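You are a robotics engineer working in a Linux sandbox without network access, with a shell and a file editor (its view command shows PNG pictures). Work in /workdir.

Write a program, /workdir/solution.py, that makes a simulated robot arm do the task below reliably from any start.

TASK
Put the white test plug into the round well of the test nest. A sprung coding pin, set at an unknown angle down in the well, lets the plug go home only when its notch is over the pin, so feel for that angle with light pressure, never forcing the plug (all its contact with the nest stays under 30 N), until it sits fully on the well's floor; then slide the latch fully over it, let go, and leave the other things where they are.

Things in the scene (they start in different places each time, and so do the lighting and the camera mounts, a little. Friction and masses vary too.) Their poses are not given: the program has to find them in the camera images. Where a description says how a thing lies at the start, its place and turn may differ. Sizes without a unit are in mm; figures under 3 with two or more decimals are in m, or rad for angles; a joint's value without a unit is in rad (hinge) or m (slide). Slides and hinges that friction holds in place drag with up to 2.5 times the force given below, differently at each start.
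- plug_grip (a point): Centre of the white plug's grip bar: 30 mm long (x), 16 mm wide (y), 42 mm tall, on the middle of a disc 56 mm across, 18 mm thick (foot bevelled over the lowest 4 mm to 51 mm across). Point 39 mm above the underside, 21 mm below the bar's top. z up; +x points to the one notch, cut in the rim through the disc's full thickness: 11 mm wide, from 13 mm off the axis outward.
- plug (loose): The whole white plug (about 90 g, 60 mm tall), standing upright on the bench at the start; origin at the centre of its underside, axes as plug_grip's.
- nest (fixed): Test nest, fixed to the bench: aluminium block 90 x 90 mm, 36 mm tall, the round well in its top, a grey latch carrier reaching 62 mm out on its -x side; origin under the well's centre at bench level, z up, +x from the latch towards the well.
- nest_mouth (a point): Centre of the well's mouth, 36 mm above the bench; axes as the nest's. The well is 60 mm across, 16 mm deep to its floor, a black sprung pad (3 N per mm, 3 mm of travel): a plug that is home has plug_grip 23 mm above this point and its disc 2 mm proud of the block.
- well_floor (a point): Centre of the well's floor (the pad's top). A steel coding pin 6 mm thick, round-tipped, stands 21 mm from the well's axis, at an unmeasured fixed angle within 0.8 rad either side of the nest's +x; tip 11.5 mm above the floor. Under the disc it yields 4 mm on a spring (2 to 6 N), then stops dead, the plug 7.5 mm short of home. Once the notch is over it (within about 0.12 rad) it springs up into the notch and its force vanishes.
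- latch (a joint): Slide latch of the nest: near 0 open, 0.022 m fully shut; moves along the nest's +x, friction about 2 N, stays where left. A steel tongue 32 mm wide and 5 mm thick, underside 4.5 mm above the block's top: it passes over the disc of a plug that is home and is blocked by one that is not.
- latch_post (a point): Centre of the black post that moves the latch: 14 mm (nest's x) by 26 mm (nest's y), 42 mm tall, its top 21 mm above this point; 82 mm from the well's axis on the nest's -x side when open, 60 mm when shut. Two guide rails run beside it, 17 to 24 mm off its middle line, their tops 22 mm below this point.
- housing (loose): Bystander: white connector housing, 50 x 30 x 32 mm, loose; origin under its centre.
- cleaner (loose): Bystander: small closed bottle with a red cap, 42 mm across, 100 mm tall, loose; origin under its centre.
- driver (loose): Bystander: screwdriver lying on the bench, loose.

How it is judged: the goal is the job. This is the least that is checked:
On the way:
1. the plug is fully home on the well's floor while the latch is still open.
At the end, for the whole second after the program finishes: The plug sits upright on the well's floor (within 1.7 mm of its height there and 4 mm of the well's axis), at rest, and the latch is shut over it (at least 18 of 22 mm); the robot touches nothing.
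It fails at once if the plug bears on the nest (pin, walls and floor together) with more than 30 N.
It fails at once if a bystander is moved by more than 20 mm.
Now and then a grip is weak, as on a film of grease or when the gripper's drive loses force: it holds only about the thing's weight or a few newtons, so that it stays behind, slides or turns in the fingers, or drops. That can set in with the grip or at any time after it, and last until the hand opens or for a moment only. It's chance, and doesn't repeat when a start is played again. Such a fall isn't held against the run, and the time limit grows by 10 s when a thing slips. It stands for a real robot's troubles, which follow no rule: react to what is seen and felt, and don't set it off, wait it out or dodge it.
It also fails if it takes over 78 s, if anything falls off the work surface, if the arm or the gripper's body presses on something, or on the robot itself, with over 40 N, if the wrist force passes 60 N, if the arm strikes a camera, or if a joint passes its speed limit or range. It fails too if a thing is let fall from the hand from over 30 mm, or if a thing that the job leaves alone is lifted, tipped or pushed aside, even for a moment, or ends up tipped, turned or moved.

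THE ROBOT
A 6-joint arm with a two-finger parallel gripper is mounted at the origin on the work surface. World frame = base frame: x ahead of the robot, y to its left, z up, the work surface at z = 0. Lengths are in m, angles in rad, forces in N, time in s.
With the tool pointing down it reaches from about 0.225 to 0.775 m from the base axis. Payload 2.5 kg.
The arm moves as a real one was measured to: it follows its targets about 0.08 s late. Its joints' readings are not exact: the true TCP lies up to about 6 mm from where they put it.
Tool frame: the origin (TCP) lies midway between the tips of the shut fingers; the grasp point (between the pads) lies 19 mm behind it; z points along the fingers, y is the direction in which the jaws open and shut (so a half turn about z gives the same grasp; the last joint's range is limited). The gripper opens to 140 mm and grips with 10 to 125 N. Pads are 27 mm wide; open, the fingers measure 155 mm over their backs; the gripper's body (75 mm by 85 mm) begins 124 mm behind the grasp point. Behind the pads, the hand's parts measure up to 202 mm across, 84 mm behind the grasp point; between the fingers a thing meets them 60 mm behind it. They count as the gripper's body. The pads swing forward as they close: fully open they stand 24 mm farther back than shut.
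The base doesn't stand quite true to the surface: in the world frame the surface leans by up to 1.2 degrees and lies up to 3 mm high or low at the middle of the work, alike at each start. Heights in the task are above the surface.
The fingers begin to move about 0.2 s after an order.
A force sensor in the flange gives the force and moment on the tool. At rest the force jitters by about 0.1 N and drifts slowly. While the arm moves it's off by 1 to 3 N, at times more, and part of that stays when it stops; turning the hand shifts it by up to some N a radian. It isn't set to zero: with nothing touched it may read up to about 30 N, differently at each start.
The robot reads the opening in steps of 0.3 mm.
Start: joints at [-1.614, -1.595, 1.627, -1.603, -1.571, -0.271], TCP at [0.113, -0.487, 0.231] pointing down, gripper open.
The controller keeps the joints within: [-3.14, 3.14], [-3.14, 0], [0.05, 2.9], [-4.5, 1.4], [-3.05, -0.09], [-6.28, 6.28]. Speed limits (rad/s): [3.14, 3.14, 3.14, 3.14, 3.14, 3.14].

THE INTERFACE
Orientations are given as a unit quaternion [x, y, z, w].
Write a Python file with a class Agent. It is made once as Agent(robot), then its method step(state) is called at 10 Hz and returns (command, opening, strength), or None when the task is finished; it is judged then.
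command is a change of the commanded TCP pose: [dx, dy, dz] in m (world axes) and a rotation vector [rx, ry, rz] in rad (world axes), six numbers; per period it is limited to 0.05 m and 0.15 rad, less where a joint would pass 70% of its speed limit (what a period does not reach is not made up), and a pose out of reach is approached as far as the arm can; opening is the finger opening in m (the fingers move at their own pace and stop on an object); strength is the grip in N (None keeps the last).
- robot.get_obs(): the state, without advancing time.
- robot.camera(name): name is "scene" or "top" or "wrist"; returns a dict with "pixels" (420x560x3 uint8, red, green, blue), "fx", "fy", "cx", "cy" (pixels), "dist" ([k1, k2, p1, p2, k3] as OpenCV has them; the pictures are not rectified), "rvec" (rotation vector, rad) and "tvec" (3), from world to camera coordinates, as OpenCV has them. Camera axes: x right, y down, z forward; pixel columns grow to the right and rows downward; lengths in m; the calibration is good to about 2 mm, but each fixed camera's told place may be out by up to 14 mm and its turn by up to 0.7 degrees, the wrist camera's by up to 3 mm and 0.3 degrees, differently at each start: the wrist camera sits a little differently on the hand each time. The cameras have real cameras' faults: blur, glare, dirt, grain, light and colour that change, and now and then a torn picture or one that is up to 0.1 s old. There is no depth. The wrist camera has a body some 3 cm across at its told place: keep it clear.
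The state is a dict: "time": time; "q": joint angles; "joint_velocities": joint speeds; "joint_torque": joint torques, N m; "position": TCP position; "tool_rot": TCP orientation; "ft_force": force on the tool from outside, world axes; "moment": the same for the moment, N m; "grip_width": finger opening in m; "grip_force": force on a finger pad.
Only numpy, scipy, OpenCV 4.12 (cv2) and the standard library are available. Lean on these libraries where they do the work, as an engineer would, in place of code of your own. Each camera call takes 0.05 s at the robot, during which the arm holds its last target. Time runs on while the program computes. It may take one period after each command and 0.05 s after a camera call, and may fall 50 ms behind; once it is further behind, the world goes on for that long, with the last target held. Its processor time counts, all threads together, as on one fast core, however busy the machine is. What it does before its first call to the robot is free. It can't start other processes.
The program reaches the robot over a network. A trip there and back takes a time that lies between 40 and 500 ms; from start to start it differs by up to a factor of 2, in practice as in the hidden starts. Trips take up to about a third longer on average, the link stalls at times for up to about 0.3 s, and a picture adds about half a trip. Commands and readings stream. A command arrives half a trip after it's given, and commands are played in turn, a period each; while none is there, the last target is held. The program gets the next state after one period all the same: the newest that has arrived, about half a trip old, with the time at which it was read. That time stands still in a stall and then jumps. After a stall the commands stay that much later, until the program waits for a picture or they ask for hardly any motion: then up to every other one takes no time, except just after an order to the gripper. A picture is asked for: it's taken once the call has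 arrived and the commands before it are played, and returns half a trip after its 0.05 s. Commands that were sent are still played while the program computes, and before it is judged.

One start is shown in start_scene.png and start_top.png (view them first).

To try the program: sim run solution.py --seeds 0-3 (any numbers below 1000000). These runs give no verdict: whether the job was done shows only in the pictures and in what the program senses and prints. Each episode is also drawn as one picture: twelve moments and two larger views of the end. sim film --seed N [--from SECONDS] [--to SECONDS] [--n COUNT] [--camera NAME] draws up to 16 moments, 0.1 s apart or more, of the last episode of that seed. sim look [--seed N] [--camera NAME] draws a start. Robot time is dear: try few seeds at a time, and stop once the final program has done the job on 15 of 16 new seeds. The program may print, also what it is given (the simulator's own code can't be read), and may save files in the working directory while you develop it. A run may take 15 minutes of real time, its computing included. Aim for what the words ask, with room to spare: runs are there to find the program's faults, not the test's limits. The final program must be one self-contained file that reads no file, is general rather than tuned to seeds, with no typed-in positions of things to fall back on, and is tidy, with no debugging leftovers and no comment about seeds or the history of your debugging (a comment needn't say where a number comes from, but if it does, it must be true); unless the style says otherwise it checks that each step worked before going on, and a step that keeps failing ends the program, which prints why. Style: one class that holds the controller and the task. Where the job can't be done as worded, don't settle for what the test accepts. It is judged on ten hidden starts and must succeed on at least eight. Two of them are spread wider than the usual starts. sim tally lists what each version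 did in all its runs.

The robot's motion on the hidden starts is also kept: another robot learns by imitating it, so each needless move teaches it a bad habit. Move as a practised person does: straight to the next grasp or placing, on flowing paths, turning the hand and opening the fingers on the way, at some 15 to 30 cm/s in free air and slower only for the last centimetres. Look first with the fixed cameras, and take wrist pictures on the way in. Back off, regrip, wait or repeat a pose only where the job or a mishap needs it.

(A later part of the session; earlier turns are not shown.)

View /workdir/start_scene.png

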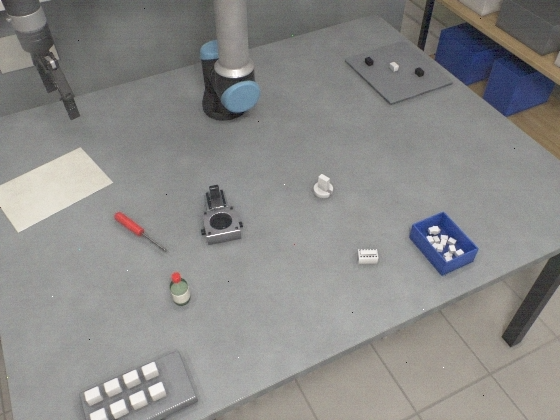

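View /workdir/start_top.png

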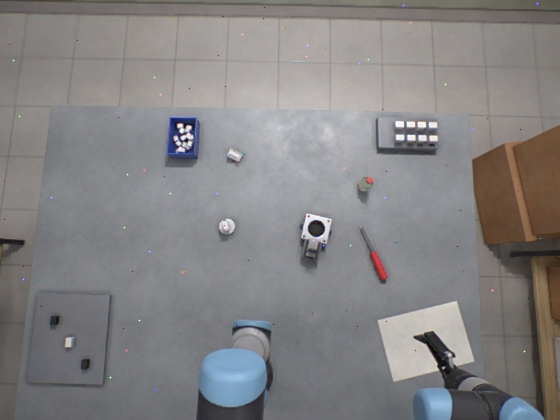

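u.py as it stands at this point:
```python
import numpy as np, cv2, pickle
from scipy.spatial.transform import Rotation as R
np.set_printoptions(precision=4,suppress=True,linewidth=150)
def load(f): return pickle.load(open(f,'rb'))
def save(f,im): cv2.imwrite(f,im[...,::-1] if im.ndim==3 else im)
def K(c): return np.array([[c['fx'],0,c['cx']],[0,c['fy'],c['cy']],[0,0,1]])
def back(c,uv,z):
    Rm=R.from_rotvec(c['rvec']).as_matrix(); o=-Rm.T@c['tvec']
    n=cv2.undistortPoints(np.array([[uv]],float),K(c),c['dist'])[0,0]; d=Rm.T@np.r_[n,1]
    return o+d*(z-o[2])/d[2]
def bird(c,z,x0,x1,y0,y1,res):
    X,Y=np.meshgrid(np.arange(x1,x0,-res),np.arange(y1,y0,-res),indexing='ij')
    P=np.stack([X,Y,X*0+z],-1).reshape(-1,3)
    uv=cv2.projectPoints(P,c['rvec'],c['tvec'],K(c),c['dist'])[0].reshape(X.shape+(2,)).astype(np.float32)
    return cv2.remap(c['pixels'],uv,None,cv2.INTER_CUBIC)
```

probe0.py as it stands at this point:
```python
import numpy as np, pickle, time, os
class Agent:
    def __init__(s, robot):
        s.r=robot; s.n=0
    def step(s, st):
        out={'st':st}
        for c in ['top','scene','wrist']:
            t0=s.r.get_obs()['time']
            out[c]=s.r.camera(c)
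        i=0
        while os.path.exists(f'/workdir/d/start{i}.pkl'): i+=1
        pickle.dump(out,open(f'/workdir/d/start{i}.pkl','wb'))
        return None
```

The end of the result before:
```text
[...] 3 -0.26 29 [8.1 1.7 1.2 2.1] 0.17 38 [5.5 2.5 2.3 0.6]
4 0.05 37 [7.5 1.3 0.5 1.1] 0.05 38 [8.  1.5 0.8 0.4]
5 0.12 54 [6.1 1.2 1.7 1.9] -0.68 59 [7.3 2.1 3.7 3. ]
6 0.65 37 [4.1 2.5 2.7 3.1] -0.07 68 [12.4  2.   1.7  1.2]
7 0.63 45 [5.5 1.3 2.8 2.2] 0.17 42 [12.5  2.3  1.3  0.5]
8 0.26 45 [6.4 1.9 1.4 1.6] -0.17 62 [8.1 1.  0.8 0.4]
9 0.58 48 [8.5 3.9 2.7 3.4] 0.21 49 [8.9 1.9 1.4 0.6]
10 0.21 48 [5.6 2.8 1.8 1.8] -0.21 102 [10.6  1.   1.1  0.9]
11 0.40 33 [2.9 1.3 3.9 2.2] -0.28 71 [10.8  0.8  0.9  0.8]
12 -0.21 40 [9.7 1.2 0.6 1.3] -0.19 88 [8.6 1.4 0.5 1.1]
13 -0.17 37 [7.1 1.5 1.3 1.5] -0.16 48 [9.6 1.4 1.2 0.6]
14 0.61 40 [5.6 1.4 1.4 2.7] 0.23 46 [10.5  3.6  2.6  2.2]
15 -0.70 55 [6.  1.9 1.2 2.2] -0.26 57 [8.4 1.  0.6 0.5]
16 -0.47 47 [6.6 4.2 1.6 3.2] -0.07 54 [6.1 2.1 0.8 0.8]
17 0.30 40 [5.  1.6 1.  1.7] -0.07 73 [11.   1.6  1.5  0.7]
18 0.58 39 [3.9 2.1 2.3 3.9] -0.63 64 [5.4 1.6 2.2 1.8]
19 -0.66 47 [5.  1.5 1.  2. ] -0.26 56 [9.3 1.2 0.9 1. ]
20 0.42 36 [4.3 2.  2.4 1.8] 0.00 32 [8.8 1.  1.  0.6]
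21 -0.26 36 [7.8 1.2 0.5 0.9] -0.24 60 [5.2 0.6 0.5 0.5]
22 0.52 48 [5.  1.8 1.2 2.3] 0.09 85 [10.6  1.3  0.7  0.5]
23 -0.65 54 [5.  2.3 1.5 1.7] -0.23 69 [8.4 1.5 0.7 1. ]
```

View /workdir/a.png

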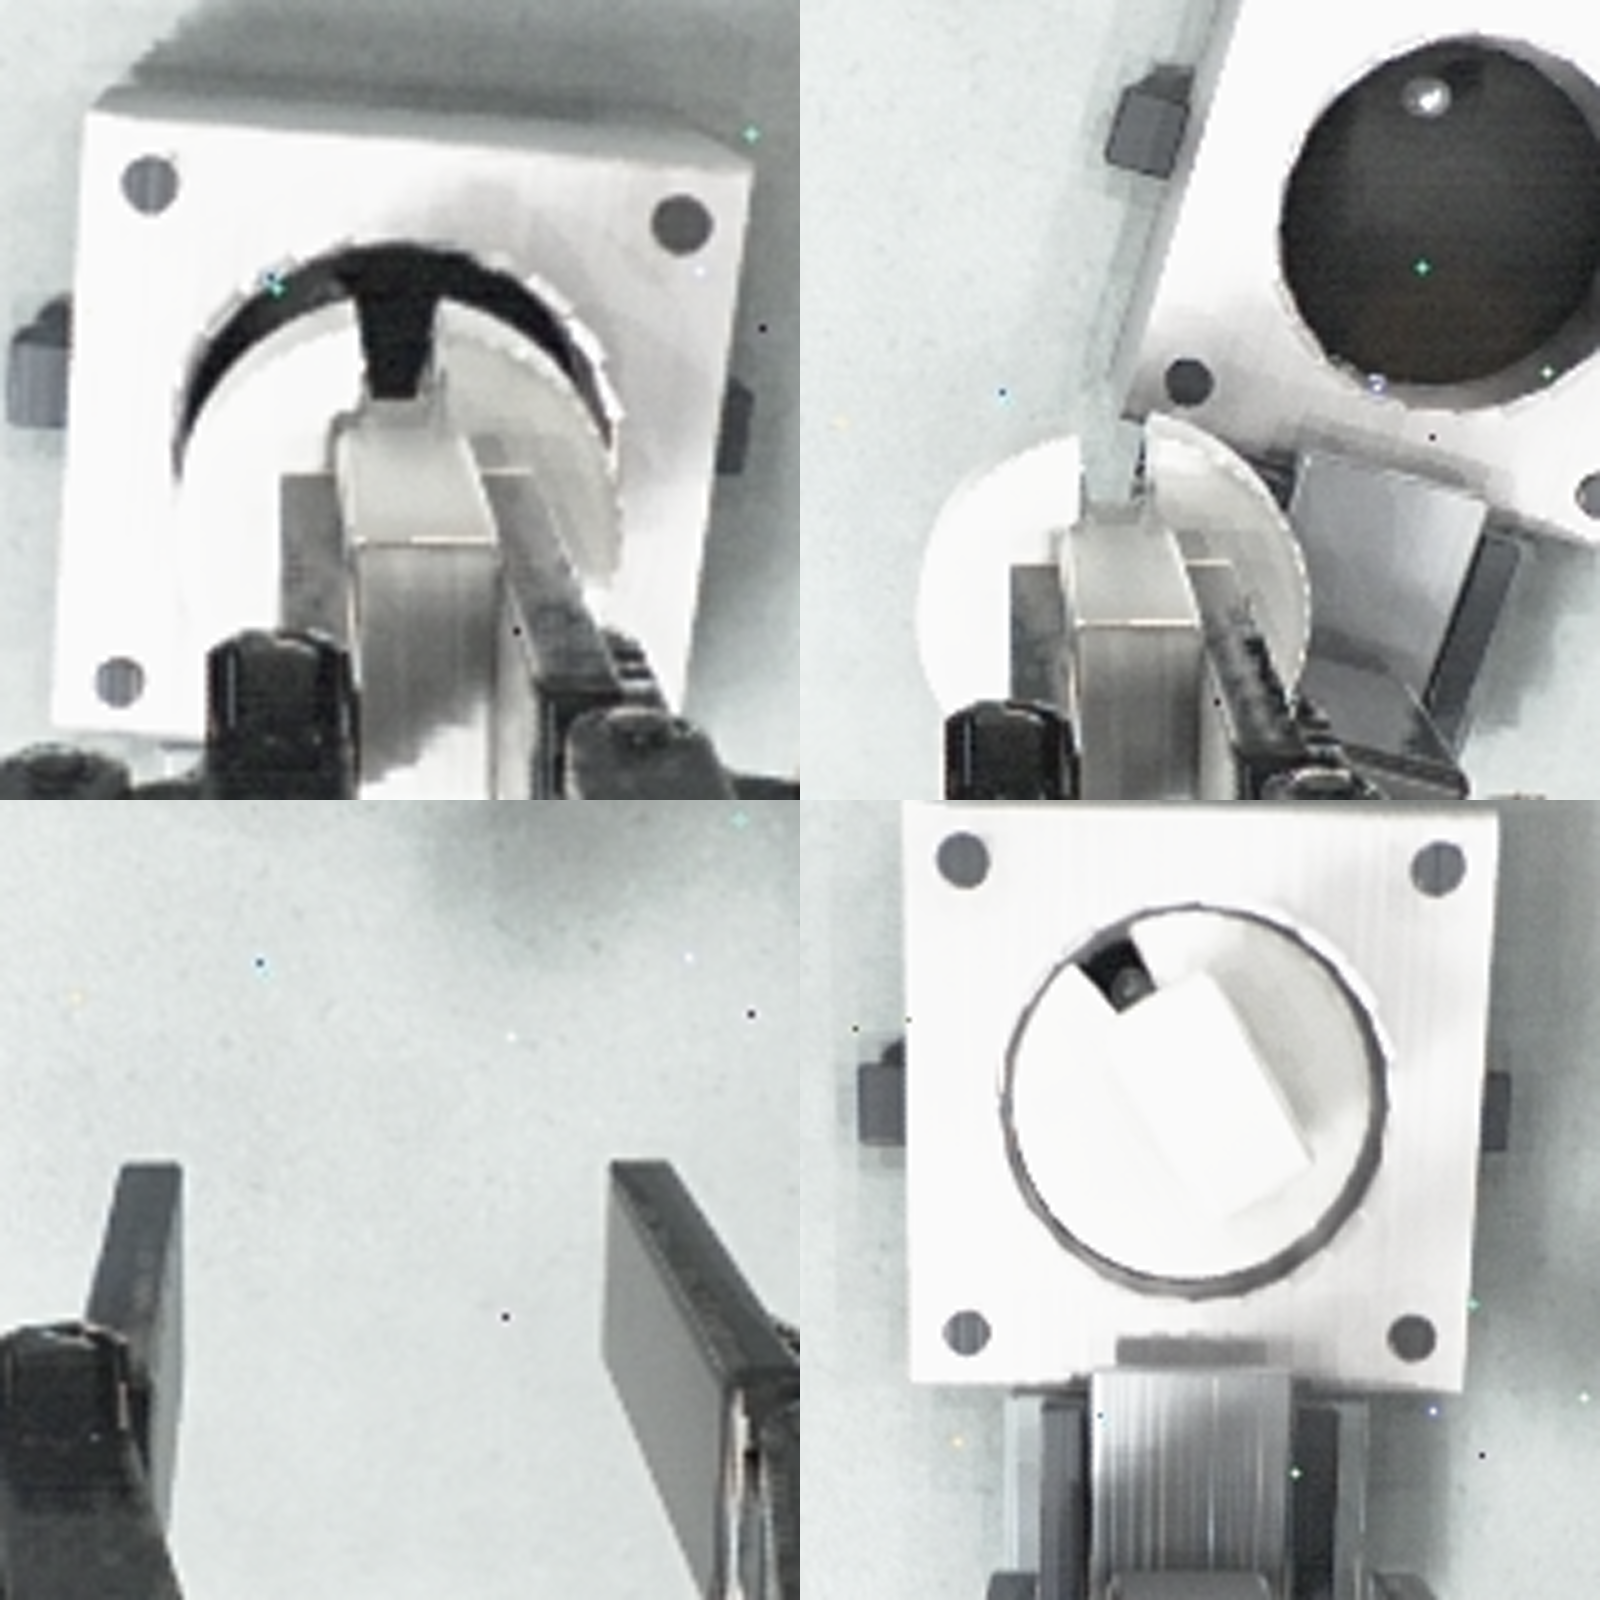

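```bash
cd /workdir; cat > solution.py <<'E'
"""Put the test plug into the nest's well, notch over the coding pin, and shut the latch.

The fixed cameras give rough places. Wrist pictures, taken on the way in, give the fine ones and
a first guess of the pin's angle. Touch decides: the plug is lowered with light pressure, and is
turned for as long as the pin is felt under it. Lengths in m, angles in rad, forces in N.
"""
import cv2
import numpy as np
from scipy.ndimage import gaussian_filter1d, maximum_filter
from scipy.spatial.transform import Rotation

DT = 0.1
UP = np.array([0.0, 0.0, 1.0])

# Plug, from the centre of its underside.
DISC_RADIUS, DISC_TOP, BEVEL_TOP, BAR_WIDTH = 0.028, 0.018, 0.004, 0.016
GRASP_HEIGHT = 0.030        # fingertips above the underside

# Nest, from the centre of the well's mouth.
MOUTH_HEIGHT, WELL_RADIUS, WELL_DEPTH, BLOCK_HALF = 0.036, 0.030, 0.016, 0.045
SCREW_OFFSET, SCREW_RADIUS = 0.036, 0.004
PIN_RADIUS, PIN_RANGE, PIN_TIP = 0.021, 0.8, 0.0115     # the tip is above the floor
NOTCH_PLAY = 0.12
POST_OPEN, POST_WIDTH, LATCH_TRAVEL = -0.082, 0.026, 0.022
POST_GRASP = 0.023          # fingertips above the mouth

# Hand.
OPENING = 0.060
TIP_FRONT, TIP_RISE = 0.0128, 0.003     # fingertip's edge as it shows in a picture at OPENING
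CAMERA_AHEAD = 0.075
PLUG_GRIP, POST_GRIP = 15.0, 12.0
REACH = 0.775

# Motion and touch.
SPEED, NEAR_SPEED, TURN_RATE = 0.30, 0.15, 1.2
HOVER = np.array([-0.025, 0.0, 0.025])  # plug's underside while the well is looked at
TOUCH, HARD, SIDE, END_STOP = 2.3, 9.0, 4.5, 8.0
STIFF_LEAD, SPRUNG_LEAD = 0.002, 0.003  # how far commands may run ahead of the readings
TRIES = 4


class Agent:
    def __init__(self, robot):
        self.robot = robot
        self.script = self.job()
        self.state = None
        self.pos, self.yaw = None, None     # commanded pose; the tool always points down
        self.opening, self.strength = OPENING, PLUG_GRIP
        self.lag = 0.4                      # time from a command to the reading that shows it
        self.zero = np.zeros(3)             # force reading with nothing touched
        self.mount = np.zeros(3)            # wrist camera's error, in the hand's level axes
        self.mouth, self.nest_yaw = None, None
        self.pin_yaw, self.pin_known = None, False
        self.lost_at = None                 # where the hand was when the plug left it
        self.carrying = False

    def step(self, state):
        self.state = state
        if self.carrying and state["grip_width"] < BAR_WIDTH / 2:
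            self.carrying, self.lost_at = False, np.array(state["position"])
        try:
            return next(self.script), self.opening, self.strength
        except StopIteration:
            print("Done: the plug is home and the latch is shut.")
        except RuntimeError as why:
            print(f"Stopped: {why}.")
        return None

    # ---------------------------------------------------------------- the job

    def job(self):
        self.pos, self.yaw = np.array(self.state["position"]), self.read_yaw()
        places = self.survey()
        plug, plug_yaw = yield from self.fly_to_plug(places)
        spot = plug
        for _ in range(TRIES):
            trouble = yield from self.put_in(plug, plug_yaw, spot)
            if trouble is None:
                yield from self.shut_latch()
                return
            print(f"Trying again: {trouble}.")
            plug, plug_yaw = yield from self.find_again()
        raise RuntimeError(f"the plug did not go home in {TRIES} tries")

    def survey(self):
        """Place the nest roughly and return the likeliest places of the plug."""
        for _ in range(TRIES):
            top, scene = self.picture("top"), self.picture("scene")
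            wells = self.rough_circles(top, scene, MOUTH_HEIGHT, WELL_RADIUS, dark=True)
            if not wells:
                continue
            self.mouth = wells[0]
            self.nest_yaw = self.rough_nest_yaw(top, scene)
            discs = self.rough_circles(top, scene, DISC_TOP, DISC_RADIUS, dark=False)
            discs = [p - DISC_TOP * UP for p in discs if np.linalg.norm(p - self.mouth) > 0.07]
            if discs:
                return discs
        raise RuntimeError("the fixed cameras do not show the nest and the plug")

    def fly_to_plug(self, places):
        for place in places[:3]:
            goal = place + self.turned([-CAMERA_AHEAD, 0, 0.105], self.nest_yaw)
            yield from self.move(self.round_base(goal), self.nest_yaw, SPEED, blend=0.3)
            for _ in range(2):
                view = yield from self.look(calibrate=True)
                found = self.find_plug(view, place, 0.05)
                if found:
                    self.mouth = self.mouth + (found[0] - place) * [1, 1, 0.5]
                    return found
        raise RuntimeError("the wrist camera does not find the plug")

    def find_again(self):
        """Look for the plug around where it left the hand."""
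        place = self.lost_at * [1, 1, 0] + (self.mouth[2] - MOUTH_HEIGHT) * UP
        self.opening = OPENING
        for height, span in ((0.12, 0.10), (0.12, 0.10), (0.22, 0.16)):
            goal = place + self.turned([-CAMERA_AHEAD, 0, height], self.yaw)
            yield from self.move([[*self.pos[:2], goal[2]], goal], self.yaw, SPEED)
            view = yield from self.look(calibrate=True)
            found = self.find_plug(view, place, span)
            if found:
                return found
        raise RuntimeError("the plug is lost, or no longer stands upright")

    def put_in(self, plug, plug_yaw, spot):
        """Pick the plug up and seat it; ends with the post gripped. Returns what went wrong."""
        if not (yield from self.pick(plug, plug_yaw)):
            return "the fingers missed the bar"
        yield from self.carry()
        sag = yield from self.aim()
        if not self.carrying:
            return "the plug left the fingers"
        if sag is None:
            yield from self.set_down(spot)
            return "the plug has shifted in the fingers"
        outcome = yield from self.seat(sag)
        if outcome == "blocked":
            yield from self.set_down(spot)
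            return "the plug did not enter the well"
        yield from self.release()
        yield from self.go_to_post()
        self.opening, self.strength = 0.0, POST_GRIP
        if (yield from self.is_home(outcome == "floor")):
            return None
        yield from self.release()
        self.lost_at = self.mouth
        return "the plug is not home"

    def pick(self, plug, plug_yaw):
        grasp = plug + GRASP_HEIGHT * UP
        above = [*grasp[:2], max(self.pos[2] - 0.015, grasp[2] + 0.05)]
        yield from self.move([above, grasp], plug_yaw, NEAR_SPEED, blend=0.06, turned_by=0.6)
        self.lost_at = grasp
        self.carrying = yield from self.grip(BAR_WIDTH, PLUG_GRIP)
        return self.carrying

    def carry(self):
        """Bring the plug to just short of the well, coming in from the side, clear of the post."""
        goal = self.in_nest(HOVER) + GRASP_HEIGHT * UP
        yield from self.move(self.past_post(goal), self.nest_yaw, SPEED,
                             stop=lambda: not self.carrying)

    def aim(self):
        """Measure nest, pin and held plug in one picture. Returns how far the plug hangs low."""
        nest_seen = False
        for _ in range(TRIES):
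            if not self.carrying:
                return None
            view = yield from self.look()
            if not self.find_nest(view, 0.03):
                continue
            nest_seen = True
            goal = self.in_nest(HOVER) + GRASP_HEIGHT * UP
            if np.linalg.norm((goal - self.pos)[:2]) > 0.012:
                yield from self.move([goal], self.nest_yaw, NEAR_SPEED)
                continue
            if not self.pin_known:
                self.pin_yaw, self.pin_known = self.find_pin(view)
            sag = self.find_held_plug(view)
            if sag is not None:
                return sag
        if not nest_seen and self.carrying:
            raise RuntimeError("the wrist camera does not find the nest")
        return None

    def seat(self, sag):
        """Lower the plug by feel. Returns "floor", "unfelt" (a weak grip) or "blocked"."""
        home = self.mouth + (GRASP_HEIGHT + sag - WELL_DEPTH) * UP
        entry = home + (WELL_DEPTH + 0.003) * UP
        above = [*home[:2], max(self.pos[2], entry[2] + 0.01)]
        yield from self.move([above, entry], self.pin_yaw, NEAR_SPEED, turned_by=0.9)
        yield from self.settle()
        self.zero = np.array(self.state["ft_force"])
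        for _ in range(3 * TRIES):
            touched = yield from self.lower(home[2] + PIN_TIP, home[2] - sag - 0.005)
            if not touched:
                return "unfelt"
            level = self.state["position"][2]
            if np.hypot(*self.force()[:2]) > SIDE and level > home[2] + 0.0045:
                yield from self.give_way(level)
            elif level < home[2] + 0.0045:
                yield self.command([*self.pos[:2], level])
                return "floor"
            else:
                yield self.command([*self.pos[:2], level - 0.0015])
                yield from self.settle()
                if self.force()[2] > HARD:
                    return "blocked"
                if self.force()[2] > TOUCH and not (yield from self.feel_for_pin()):
                    return "blocked"
        return "blocked"

    def lower(self, rim_passed, lowest):
        """Go down until something is felt: warily past the rim, less so over the springs."""
        def felt():
            return self.force()[2] > TOUCH or np.hypot(*self.force()[:2]) > SIDE

        def lead():
            return STIFF_LEAD if self.pos[2] > rim_passed else SPRUNG_LEAD

        return (yield from self.creep(-UP, self.pos[2] - lowest, lead, felt))

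    def give_way(self, level):
        """Move off the wall that the plug rubs on."""
        push = self.force() * [1, 1, 0]
        yield self.command([*self.pos[:2], level] + 0.001 * push / np.linalg.norm(push))
        yield from self.settle()

    def feel_for_pin(self):
        """Turn the plug, resting lightly on the pin, until the pin's force vanishes."""
        pressed = self.force()[2]
        drop = max(0.55 * pressed, 1.8)
        nearer = 1.0 if self.wrap(self.yaw - self.nest_yaw) > 0 else -1.0
        rate = 1.2 * NOTCH_PLAY / self.lag
        for way in (nearer, -nearer):
            end = self.nest_yaw + way * (PIN_RANGE + NOTCH_PLAY / 2)
            recent = [pressed] * 8
            while way * self.wrap(end - self.read_yaw()) > 0.02:
                recent = recent[1:] + [self.force()[2]]
                if max(recent[-2:]) < np.median(recent[:-2]) - drop:
                    self.pin_yaw = previous + way * NOTCH_PLAY
                    self.pin_known = True
                    yield from self.move([self.pos], self.pin_yaw, NEAR_SPEED)
                    yield from self.settle()
                    self.zero[2] = self.state["ft_force"][2]
                    return True
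                previous = self.read_yaw()
                room = 1.5 * NOTCH_PLAY - way * self.wrap(self.yaw - previous)
                turn = np.clip(min(room, way * self.wrap(end - self.yaw)), 0, rate * DT)
                yield self.command(self.pos, self.yaw + way * turn)
        return False

    def set_down(self, spot):
        """Stand the plug on the bench where it was first found, to take a fresh grip."""
        goal = spot + (GRASP_HEIGHT + 0.025) * UP
        yield from self.move(self.past_post(goal) + [goal], self.yaw, SPEED,
                             stop=lambda: not self.carrying)
        if self.carrying:
            yield from self.settle()
            self.zero = np.array(self.state["ft_force"])
            yield from self.creep(-UP, 0.028, lambda: SPRUNG_LEAD,
                                  lambda: self.force()[2] > TOUCH or not self.carrying)
            self.lost_at = spot
        yield from self.release()

    def go_to_post(self):
        """Draw the open fingers back off the bar and round the latch post."""
        post = self.in_nest([POST_OPEN, 0, POST_GRASP])
        clear = self.pos + self.turned([-0.02, 0, 0], self.yaw)
        clear[2] = post[2]
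        in_line = self.in_nest([POST_OPEN + 0.035, 0, POST_GRASP])
        yield from self.move([clear, in_line, post], self.nest_yaw, NEAR_SPEED, turned_by=0.65)

    def is_home(self, floor_felt):
        """From the post the camera looks straight down on the plug in the well."""
        for _ in range(3):
            view = yield from self.look()
            self.find_nest(view, 0.01)
            found = self.fit_plug(view, self.mouth - WELL_DEPTH * UP, in_well=True)
            if found:
                offset = found[0] - (self.mouth - WELL_DEPTH * UP)
                over_pin = self.pin_known and abs(self.wrap(found[1] - self.pin_yaw)) < NOTCH_PLAY
                if np.hypot(*offset[:2]) < 0.004 and offset[2] < 0.008 and (floor_felt or over_pin):
                    return True
        return False

    def shut_latch(self):
        """Slide the post until its end stop is felt, then let go."""
        along = self.turned([1, 0, 0], self.nest_yaw)
        start = self.pos.copy()
        for attempt in range(TRIES):
            if not (yield from self.grip(POST_WIDTH, POST_GRIP)):
                raise RuntimeError("the fingers do not find the latch post")
            self.zero = np.array(self.state["ft_force"])
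            if attempt == 0:
                yield from self.move([start + (LATCH_TRAVEL - 0.002) * along], self.yaw, 0.05)
            left = LATCH_TRAVEL + 0.006 - (self.pos - start) @ along
            stopped = yield from self.creep(along, left, lambda: SPRUNG_LEAD,
                                            lambda: -self.force() @ along > END_STOP)
            travel = (self.state["position"] - start) @ along
            yield from self.release()
            if stopped and self.latch_seen_shut(travel):
                yield from self.move([self.pos + 0.05 * UP], self.yaw, NEAR_SPEED)
                return
            print("Trying again: the latch has not reached its end stop.")
            yield from self.move([start + 0.008 * along], self.yaw, NEAR_SPEED)
        raise RuntimeError("the latch does not shut")

    def latch_seen_shut(self, travel):
        return travel > LATCH_TRAVEL - 0.004

    # ---------------------------------------------------------------- hand and arm

    def grip(self, width, strength):
        """Close the fingers; true if they stop on something of that width."""
        self.opening, self.strength = 0.0, strength
        last = None
        for _ in range(30):
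            now = (self.state["time"], self.state["grip_width"])
            if now[1] < width / 2:
                return False
            still = last is not None and now[0] > last[0] and abs(now[1] - last[1]) < 0.0005
            if abs(now[1] - width) < 0.003 and (still or self.state["grip_force"] > strength / 2):
                return True
            last = now
            yield self.command(self.pos)
        return False

    def release(self):
        self.opening, self.carrying = OPENING, False
        for _ in range(30):
            yield self.command(self.pos)
            if self.state["grip_width"] > 0.6 * OPENING:
                return
        raise RuntimeError("the fingers do not open")

    def command(self, pos, yaw=None):
        """The six numbers that take the commanded pose to the given one."""
        pos, yaw = np.array(pos, float), self.yaw if yaw is None else yaw
        change = np.r_[pos - self.pos, 0.0, 0.0, yaw - self.yaw]
        self.pos, self.yaw = pos, yaw
        return change

    def move(self, points, yaw, speed, blend=0.04, turned_by=1.0, stop=lambda: False):
        """Follow the points with rounded corners, easing in and out, turning on the way."""
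        path = self.rounded([self.pos, *points], blend)
        along = np.r_[0, np.cumsum(np.linalg.norm(np.diff(path, axis=0), axis=1))]
        first_yaw, turn = self.yaw, self.wrap(yaw - self.yaw)
        cruise = max(along[-1] / speed, 1.4 * abs(turn) / TURN_RATE / turned_by, 0.1)
        ramp = min(0.6, max(cruise, 0.3))
        count = int(np.ceil((max(cruise, ramp) + ramp) / DT))
        t = (np.arange(count) + 0.5) * DT
        pace = np.sin(np.pi / 2 * np.minimum(np.minimum(t, t[::-1]) / ramp, 1)) ** 2
        lags, brake = [], None
        done = 0.0
        for share in pace / pace.sum():
            if brake is None and stop():
                brake = 1.0
            if brake is not None:
                brake -= 0.25
                if brake <= 0:
                    break
                share *= brake
            done += share
            if share * along[-1] > 0.9 * SPEED * DT:
                behind = np.linalg.norm(self.pos - self.state["position"])
                lags.append(behind / (share * along[-1]) * DT + DT)
            target = [np.interp(done * along[-1], along, path[:, i]) for i in range(3)]
            u = min(done / turned_by, 1.0)
            yield self.command(target, first_yaw + turn * (u + u * u * (3 - 2 * u)) / 2)
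        if len(lags) >= 8:
            self.lag = float(np.median(lags[len(lags) // 2:]))

    def creep(self, direction, distance, lead, felt):
        """Advance until felt(). The readings come late, so the commands stay within lead() of
        them: that bounds the force with which anything can be met."""
        goal = self.pos @ direction + distance
        waited = 0
        while not felt():
            ahead = (self.pos - self.state["position"]) @ direction
            left = goal - self.pos @ direction
            step = max(0.0, min(lead() / self.lag * DT, lead() - ahead, left))
            waited = waited + 1 if step < 1e-5 else 0
            if left < 1e-5 and waited * DT > self.lag + 0.3:
                return False
            if waited > 40:
                raise RuntimeError("the arm does not follow its commands")
            yield self.command(self.pos + step * direction)
        return True

    def settle(self):
        """Hold until the readings have caught up with the commands."""
        last = self.state
        for held in range(1, 30):
            yield self.command(self.pos)
            fresh = self.state["time"] > last["time"]
            moved = np.linalg.norm(self.state["position"] - last["position"])
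            turned = abs(self.wrap(self.read_yaw() - self.yaw))
            near = np.linalg.norm(self.state["position"] - self.pos) < 0.0004
            if fresh and moved < 0.0003 and turned < 0.01 and (near or held * DT > self.lag + 0.3):
                return
            last = self.state

    def force(self):
        return self.state["ft_force"] - self.zero

    def read_yaw(self):
        x_axis = Rotation.from_quat(self.state["tool_rot"]).apply([1, 0, 0])
        return np.arctan2(x_axis[1], x_axis[0])

    # ---------------------------------------------------------------- paths

    def round_base(self, goal):
        """Way to the goal, bowed outwards where a straight one would come close to the base."""
        line = np.linspace(self.pos, goal, 41)
        radii = np.hypot(line[:, 0], line[:, 1])
        i = radii.argmin()
        if radii[i] > min(0.32, radii[0], radii[-1]) - 0.01:
            return [goal]
        return [line[i] * [0.38 / radii[i], 0.38 / radii[i], 1], goal]

    def past_post(self, goal):
        """Way for the held plug: up, then across to the goal, beside the post or else over it."""
        level = self.in_nest(HOVER)[2] + GRASP_HEIGHT
        start, end = np.array([*self.pos[:2], level]), np.array([*goal[:2], level])
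        post = self.in_nest([POST_OPEN, 0, 0])
        far = max(start, end, key=lambda p: np.linalg.norm(p - self.mouth))
        side = np.sign(self.turned(far - self.mouth, -self.nest_yaw)[1])
        beside = self.in_nest(HOVER + [0, side * 0.09, GRASP_HEIGHT])
        for way in ([start, end], [start, beside, end]):
            path = np.concatenate([np.linspace(a, b, 60) for a, b in zip(way, way[1:])])
            if np.hypot(*(path - post)[:, :2].T).min() > 0.0555:
                return way
        return [start + 0.055 * UP, end + 0.055 * UP, end]

    @staticmethod
    def rounded(points, blend):
        points = np.array(points, float)
        path = [points[:1]]
        u = np.linspace(0, 1, 16)[:, None]
        for i in range(1, len(points) - 1):
            ends = []
            for j in (i - 1, i + 1):
                leg = points[j] - points[i]
                most = 1.0 if j in (0, len(points) - 1) else 0.5
                ends.append(points[i] + leg * min(most, blend / (np.linalg.norm(leg) + 1e-9)))
            path.append((1 - u) ** 2 * ends[0] + 2 * u * (1 - u) * points[i] + u ** 2 * ends[1])
        return np.concatenate(path + [points[-1:]])

    def in_nest(self, point):
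        return self.mouth + self.turned(point, self.nest_yaw)

    @staticmethod
    def turned(vectors, yaw):
        c, s = np.cos(yaw), np.sin(yaw)
        return np.asarray(vectors, float) @ np.array([[c, s, 0], [-s, c, 0], [0, 0, 1]])

    @staticmethod
    def wrap(angle):
        return (angle + np.pi) % (2 * np.pi) - np.pi

    # ---------------------------------------------------------------- finding things

    def rough_circles(self, top, scene, height, radius, dark):
        """Centres of level circles that the fixed cameras show, the best first."""
        cell = 0.003
        grid = self.grid([0.5, 0, height], 0.3, 0.56, cell)
        sign = -1 if dark else 1
        from_top, from_scene = (sign * self.ring(self.sample(v, grid), radius / cell)
                                for v in (top, scene))
        score = from_top + 0.5 * maximum_filter(from_scene, 27)
        colours = cv2.blur(self.sample(top, grid, "pixels"), (3, 3))
        coloured = colours.max(2) - colours.min(2) > 0.4 * colours.max(2) + 15
        score -= 2 * cv2.blur(coloured.astype(np.float32), (31, 31))
        score[np.hypot(grid[..., 0], grid[..., 1]) > REACH + 0.03] = 0
        peaks = (score == maximum_filter(score, 25)) & (score > (0.9 if dark else 0.5))
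        return list(grid[peaks][np.argsort(-score[peaks])])

    def rough_nest_yaw(self, top, scene):
        """The yaw at which the block's sides and the latch's rails lie best on edges."""
        yaws = np.arange(-np.pi, np.pi, 0.03)
        rails = self.grid([-0.076, 0, 0.006], 0.024, 0.03, 0.002)
        side = self.grid([0, BLOCK_HALF, 0], 0.036, 0.008, 0.002)
        score = np.zeros(len(yaws))
        for view in (top, scene):
            near = self.grid(self.mouth, 0.09, 0.09, 0.002)
            rings = self.ring(self.sample(view, near), WELL_RADIUS / 0.002)[20:-20, 20:-20]
            centre = near[20:-20, 20:-20].reshape(-1, 3)[rings.argmin()]
            for patch in (rails, side, side * [1, -1, 1]):
                points = centre + np.concatenate([self.turned(patch, yaw) for yaw in yaws])
                across = self.sample(view, points).reshape(len(yaws), *patch.shape[:2]).mean(1)
                score += np.abs(np.diff(across, axis=1)).sum(1)
        return yaws[gaussian_filter1d(score, 1.5, mode="wrap").argmax()]

    def calibrate_mount(self, view):
        """The open fingertips are at known places: their shift is the camera's mounting error."""
        tips = self.pos + TIP_RISE * UP
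        points, normals = [], []
        for side in (1, -1):
            points += [[x, side * OPENING / 2, 0] for x in np.linspace(-0.004, 0.008, 7)]
            normals += [[0, -side, 0]] * 7
        inner = self.edges(view, tips + self.turned(points, self.yaw),
                           self.turned(normals, self.yaw), 0.006)[0]
        left, right = np.median(inner[:7]), np.median(inner[7:])
        shift = (right - left) / 2
        points = [[TIP_FRONT, shift + side * (OPENING / 2 + y), 0]
                  for side in (1, -1) for y in np.linspace(0.002, 0.005, 4)]
        front = self.edges(view, tips + self.turned(points, self.yaw),
                           self.turned([[1, 0, 0]] * 8, self.yaw), 0.006)[0]
        if abs(left + right) < 0.003 and abs(np.median(front[:4]) - np.median(front[4:])) < 0.0015:
            self.mount = self.mount - [np.median(front), shift, 0]

    def find_plug(self, view, near, span):
        """Pose of the plug standing within span of a place, on the bench or on the nest."""
        guesses = []
        for lift in (0, WELL_DEPTH, MOUTH_HEIGHT) if span > 0.05 else (0,):
            grid = self.grid(near + (DISC_TOP + lift) * UP, span + 0.03, span + 0.03, 0.0015)
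            score = self.ring(self.sample(view, grid), DISC_RADIUS / 0.0015)
            peaks = (score == maximum_filter(score, 21)) & (score > 0.2)
            guesses += zip(score[peaks], grid[peaks] - DISC_TOP * UP)
        for _, guess in sorted(guesses, key=lambda g: -g[0])[:4]:
            found = self.fit_plug(view, guess)
            if found:
                return found
        return None

    def fit_plug(self, view, guess, in_well=False):
        """Fit the disc's rim as seen from above, then find the notch in it."""
        rim = self.spokes(np.linspace(-np.pi, np.pi, 90, endpoint=False))
        top, _, fits = self.fit(view, guess + DISC_TOP * UP, 0.0, DISC_RADIUS * rim, -rim)
        if fits.mean() < 0.5 or abs(top[2] - DISC_TOP - guess[2]) > 0.02:
            return None
        angles = np.linspace(-np.pi, np.pi, 360, endpoint=False)
        radii = np.linspace(0.021, 0.026, 6)[:, None, None]
        band = self.sample(view, top + radii * self.spokes(angles)).mean(0)
        slope = gaussian_filter1d(band, 2.5, order=1, mode="wrap")
        walls = np.array([np.sqrt(np.maximum(-np.roll(slope, half), 0)
                                  * np.maximum(np.roll(slope, -half), 0)) for half in range(8, 16)])
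        score = walls.max(0)
        if score.max() < 3 * np.median(np.abs(slope)):
            return None
        return top - DISC_TOP * UP, angles[gaussian_filter1d(score, 1.5, mode="wrap").argmax()]

    def find_nest(self, view, span):
        """Refine the nest's pose from the well's rim and the screws on the camera's side."""
        cell = 0.001
        local = self.grid([0, 0, 0], span + 0.06, span + 0.06, cell)
        image = self.sample(view, self.in_nest(local))
        screws = maximum_filter(-self.ring(image, SCREW_RADIUS / cell), 3)
        rim = maximum_filter(-self.ring(image, WELL_RADIUS / cell, front_only=True), 3)
        size = len(image) - 120
        best = (-np.inf, None, None)
        corners = np.array([[SCREW_OFFSET, SCREW_OFFSET, 0], [SCREW_OFFSET, -SCREW_OFFSET, 0]])
        for turn in np.arange(-0.3, 0.301, 0.025):
            score = rim[60:-60, 60:-60].copy()
            for i, j, _ in np.rint(self.turned(corners, turn) / cell + 60).astype(int):
                score += screws[i:i + size, j:j + size]
            if score.max() > best[0]:
                best = (score.max(), local[60:-60, 60:-60].reshape(-1, 3)[score.argmax()], turn)
        small = self.spokes(np.linspace(-np.pi, np.pi, 20, endpoint=False))
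        arc = self.spokes(np.linspace(-1.0, 1.0, 20))
        points = np.concatenate([c + SCREW_RADIUS * small for c in corners] + [WELL_RADIUS * arc])
        mouth, yaw, fits = self.fit(view, self.in_nest(best[1]), self.nest_yaw + best[2], points,
                                    np.concatenate([small, small, arc]))
        if fits.reshape(3, -1).mean(1).min() < 0.45 or abs(mouth[2] - self.mouth[2]) > 0.02:
            return False
        self.mouth, self.nest_yaw = mouth, yaw
        return True

    def find_pin(self, view):
        """The likeliest yaw of the pin, a grey spot on the black pad, and whether it is plain."""
        yaws = self.nest_yaw + np.linspace(-PIN_RANGE - 0.05, PIN_RANGE + 0.05, 171)
        spots = self.mouth + (PIN_TIP - WELL_DEPTH - 0.002) * UP + PIN_RADIUS * self.spokes(yaws)
        round_ = self.spokes(np.linspace(-np.pi, np.pi, 16, endpoint=False))
        inside = np.concatenate([r * round_ for r in (0.0008, 0.0016, 0.0022)])
        spot = np.sqrt(self.sample(view, spots[:, None] + inside)).mean(1)
        around = np.median(np.sqrt(self.sample(view, spots[:, None] + 0.0048 * round_)), axis=1)
        score = gaussian_filter1d(spot - around, 3)
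        best = score.argmax()
        rival = score[np.abs(yaws - yaws[best]) > 0.3].max()
        return yaws[best], bool(score[best] > max(2 * rival, 0.3))

    def find_held_plug(self, view):
        """How far the plug has slid down in the fingers; None if it is not where it should be."""
        arc = self.spokes(np.r_[np.linspace(-0.75, -0.3, 12), np.linspace(0.3, 0.75, 12)])
        foot = self.pos + (BEVEL_TOP - GRASP_HEIGHT) * UP
        seen, _, fits = self.fit(view, foot, self.yaw, DISC_RADIUS * arc, -arc, shift_only=True)
        ahead, aside, _ = self.turned(seen - foot, -self.yaw)
        if fits.mean() < 0.6 or abs(aside) > 0.0025 or not -0.0025 < ahead < 0.0045:
            return None
        # A plug that hangs lower shows nearer to the point under the camera.
        sight = self.turned(view["origin"] - foot, -self.yaw) - [0.024, 0, 0]
        self.mouth = self.mouth - self.turned([min(ahead, 0.001), aside, 0], self.yaw)
        return max(ahead - 0.001, 0) * sight[2] / (sight[0] - ahead)

    # ---------------------------------------------------------------- pictures

    def look(self, calibrate=False):
        """A wrist picture, once the arm has come to rest."""
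        for _ in range(2):
            yield self.command(self.pos)
        view = self.picture("wrist")
        told = view["origin"]
        view["origin"] = told + self.turned(self.mount, self.yaw)
        if calibrate:
            self.calibrate_mount(view)
            view["origin"] = told + self.turned(self.mount, self.yaw)
        return view

    def picture(self, name):
        view = dict(self.robot.camera(name))
        smooth = cv2.medianBlur(view["pixels"], 3)
        specks = cv2.absdiff(view["pixels"], smooth) > 40
        view["pixels"] = np.where(specks, smooth, view["pixels"]).astype(np.float32)
        view["grey"] = cv2.cvtColor(view["pixels"], cv2.COLOR_RGB2GRAY)
        view["rot"] = Rotation.from_rotvec(np.ravel(view["rvec"])).as_matrix()
        view["origin"] = -view["rot"].T @ np.ravel(view["tvec"])
        return view

    @staticmethod
    def sample(view, points, layer="grey"):
        """The picture's values at a two-dimensional array of world points."""
        ray = ((points - view["origin"]) @ view["rot"].T).astype(np.float32)
        x, y = ray[..., 0] / ray[..., 2], ray[..., 1] / ray[..., 2]
        k1, k2, p1, p2, k3 = map(float, view["dist"])
        r2 = np.minimum(x * x + y * y, 1.5)
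        radial = 1 + r2 * (k1 + r2 * (k2 + r2 * k3))
        u = view["fx"] * (x * radial + 2 * p1 * x * y + p2 * (r2 + 2 * x * x)) + view["cx"]
        v = view["fy"] * (y * radial + 2 * p2 * x * y + p1 * (r2 + 2 * y * y)) + view["cy"]
        return cv2.remap(view[layer], np.float32(u), np.float32(v), cv2.INTER_LINEAR,
                         borderMode=cv2.BORDER_REPLICATE)

    @staticmethod
    def grid(centre, half_x, half_y, cell):
        nx, ny = round(half_x / cell), round(half_y / cell)
        x, y = np.mgrid[-nx:nx + 1, -ny:ny + 1] * cell
        return np.stack([x, y, 0 * x], -1) + centre

    @staticmethod
    def spokes(angles):
        return np.stack([np.cos(angles), np.sin(angles), 0 * angles], -1)

    @staticmethod
    def ring(image, radius, front_only=False):
        """How well each pixel is the centre of a circle: +1 brighter inside, -1 darker inside."""
        image = cv2.GaussianBlur(image, (0, 0), 0.8)
        gx, gy = cv2.Sobel(image, -1, 0, 1), cv2.Sobel(image, -1, 1, 0)
        size = np.hypot(gx, gy)
        size += 3 * np.median(size[::3, ::3]) + 2
        n = int(radius + 3)
        x, y = np.mgrid[-n:n + 1, -n:n + 1].astype(np.float32)
        r = np.hypot(x, y) + 1e-6
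        weight = np.exp(-((r - radius) ** 2)) * (x > 0 if front_only else 1)
        weight = weight / weight.sum() / r
        return -cv2.filter2D(gx / size, -1, weight * x) - cv2.filter2D(gy / size, -1, weight * y)

    def edges(self, view, points, normals, span):
        """Along each normal, where the picture brightens most steeply, and by how much."""
        steps = np.arange(-span - 0.001, span + 0.00101, 0.0001)
        lines = self.sample(view, points[:, None] + normals[:, None] * steps[:, None])
        slope = gaussian_filter1d(lines, 6, axis=1, order=1)[:, 10:-10]
        return steps[10:-10][slope.argmax(1)], slope.max(1)

    def fit(self, view, centre, yaw, points, normals, shift_only=False):
        """Fit a level outline, whose normals point to the brighter side, to the picture's edges.
        Its size gives its height. Returns centre, yaw and which points found their edge."""
        for span in (0.005 if shift_only else 0.003, 0.002, 0.0015, 0.0015):
            arms, across = self.turned(points, yaw), self.turned(normals, yaw)
            gaps, steepness = self.edges(view, centre + arms, across, span)
            rays = centre + arms - view["origin"]
            effect = np.c_[across[:, :2], -(across * rays).sum(1) / rays[:, 2],
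                           np.cross(arms, across)[:, 2]]
            if shift_only:
                effect[:, 2:] = 0
            trust = np.clip(steepness / (np.median(np.abs(steepness)) + 1e-6), 0, 1)
            weight = trust
            for _ in range(6):
                change = np.linalg.lstsq(effect * weight[:, None], gaps * weight, rcond=1e-5)[0]
                misses = gaps - effect @ change
                weight = trust / np.hypot(1, misses / 0.0003)
            centre, yaw = centre + change[:3], yaw + change[3]
        return centre, yaw, (np.abs(misses) < 0.0005) & (trust > 0.15)
E
cat > off.py <<'E'
from u import *
import time, solution as S
class Fake:
    def __init__(s,d): s.d=d
    def camera(s,n): return s.d[n]
if __name__=='__main__':
  for i in range(24):
    d=load(f'd/start{i}.pkl'); a=S.Agent(Fake(d)); t=time.process_time(); p=a.survey()
    print(i,a.mouth[:2],round(a.nest_yaw,2),[x[:2].round(2).tolist() for x in p[:3]],round(time.process_time()-t,2))
  log,pics=load('d/p2.pkl')
  def at(i,yaw):
    a.robot.d={'wrist':pics[i][0]}; a.pos=pics[i][2]; a.yaw=yaw; v=a.picture('wrist'); return v
  print(a.find_plug(at(1,0),np.array([.57,.27,0]),.05))
  for i,y in ((7,-.2),(6,0),(10,-.27)):
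    a.mouth=np.array([.51,-.1,.036]); a.nest_yaw=-.2; v=at(i,y); print(a.find_nest(v,.03),a.mouth,a.nest_yaw,a.find_pin(v))
    if i==7: print(a.find_held_plug(v),a.mouth)
    if i==10: print(a.fit_plug(v,a.mouth-.016*S.UP))
E
OMP_NUM_THREADS=1 python3 off.py
```

```text
0 [ 0.509 -0.105] -0.29 [[0.57, 0.28], [0.78, 0.05], [0.23, 0.54]] 0.1
1 [ 0.68  -0.036] 0.28 [[0.55, 0.15], [0.21, 0.55], [0.58, 0.09]] 0.1
2 [ 0.647 -0.198] -0.14 [[0.59, 0.22], [0.23, 0.53], [0.78, 0.16]] 0.1
3 [ 0.479 -0.225] -0.26 [[0.47, 0.19], [0.75, 0.11]] 0.1
4 [ 0.485 -0.141] 0.04 [[0.4, 0.2], [0.39, -0.22], [0.76, 0.16]] 0.1
5 [ 0.536 -0.114] -0.26 [[0.55, 0.26], [0.77, 0.08]] 0.1
6 [ 0.56 -0.06] -0.08 [[0.52, 0.19]] 0.1
7 [ 0.593 -0.129] 0.16 [[0.48, 0.2], [0.68, 0.1], [0.54, 0.22]] 0.1
8 [ 0.596 -0.069] -0.17 [[0.43, 0.34], [0.38, 0.38], [0.65, -0.36]] 0.1
9 [ 0.521 -0.183] 0.16 [[0.63, 0.28], [0.73, 0.29]] 0.09
10 [ 0.65  -0.246] -0.2 [[0.48, 0.28], [0.22, 0.54], [0.73, -0.29]] 0.1
11 [ 0.635 -0.192] -0.29 [[0.37, 0.22]] 0.1
12 [ 0.632 -0.012] -0.2 [[0.62, 0.13], [0.66, 0.08], [0.58, 0.08]] 0.09
13 [ 0.557 -0.048] -0.14 [[0.57, 0.26], [0.78, 0.14]] 0.1
14 [ 0.704 -0.072] 0.22 [[0.63, 0.16], [0.76, 0.1]] 0.1
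15 [ 0.536 -0.033] -0.29 [[0.56, 0.12], [0.72, 0.1], [0.58, -0.39]] 0.1
16 [ 0.593 -0.246] -0.11 [[0.62, 0.22], [0.75, 0.09], [0.68, -0.29]] 0.1
17 [ 0.605 -0.225] -0.08 [[0.46, 0.16], [0.21, 0.54], [0.68, -0.29]] 0.1
18 [ 0.587 -0.111] -0.23 [[0.5, 0.23], [0.23, 0.53], [0.7, 0.12]] 0.09
19 [ 0.62  -0.039] -0.26 [[0.55, 0.32], [0.73, 0.11], [0.4, -0.44]] 0.09
20 [ 0.479 -0.174] 0.01 [[0.4, 0.36]] 0.09
21 [ 0.683 -0.174] -0.26 [[0.54, 0.14], [0.58, -0.22]] 0.09
22 [ 0.584 -0.153] 0.07 [[0.64, 0.25], [0.7, 0.09], [0.57, -0.33]] 0.1
23 [ 0.698 -0.081] -0.26 [[0.5, 0.22], [0.74, 0.03], [0.62, -0.14]] 0.09
(array([0.5648, 0.2798, 0.004 ]), np.float64(0.5235987755982991))
True [ 0.5058 -0.1095  0.0369] -0.272283920109536 (np.float64(-0.622283920109536), False)
0.0 [ 0.508  -0.1096  0.0369]
True [ 0.5074 -0.1088  0.0363] -0.2751916217333085 (np.float64(0.2748083782666915), True)
True [ 0.506  -0.1081  0.0378] -0.2754904687204534 (np.float64(-1.1254904687204534), False)
(array([ 0.5071, -0.1079,  0.0191]), np.float64(0.27925268031909267))
```

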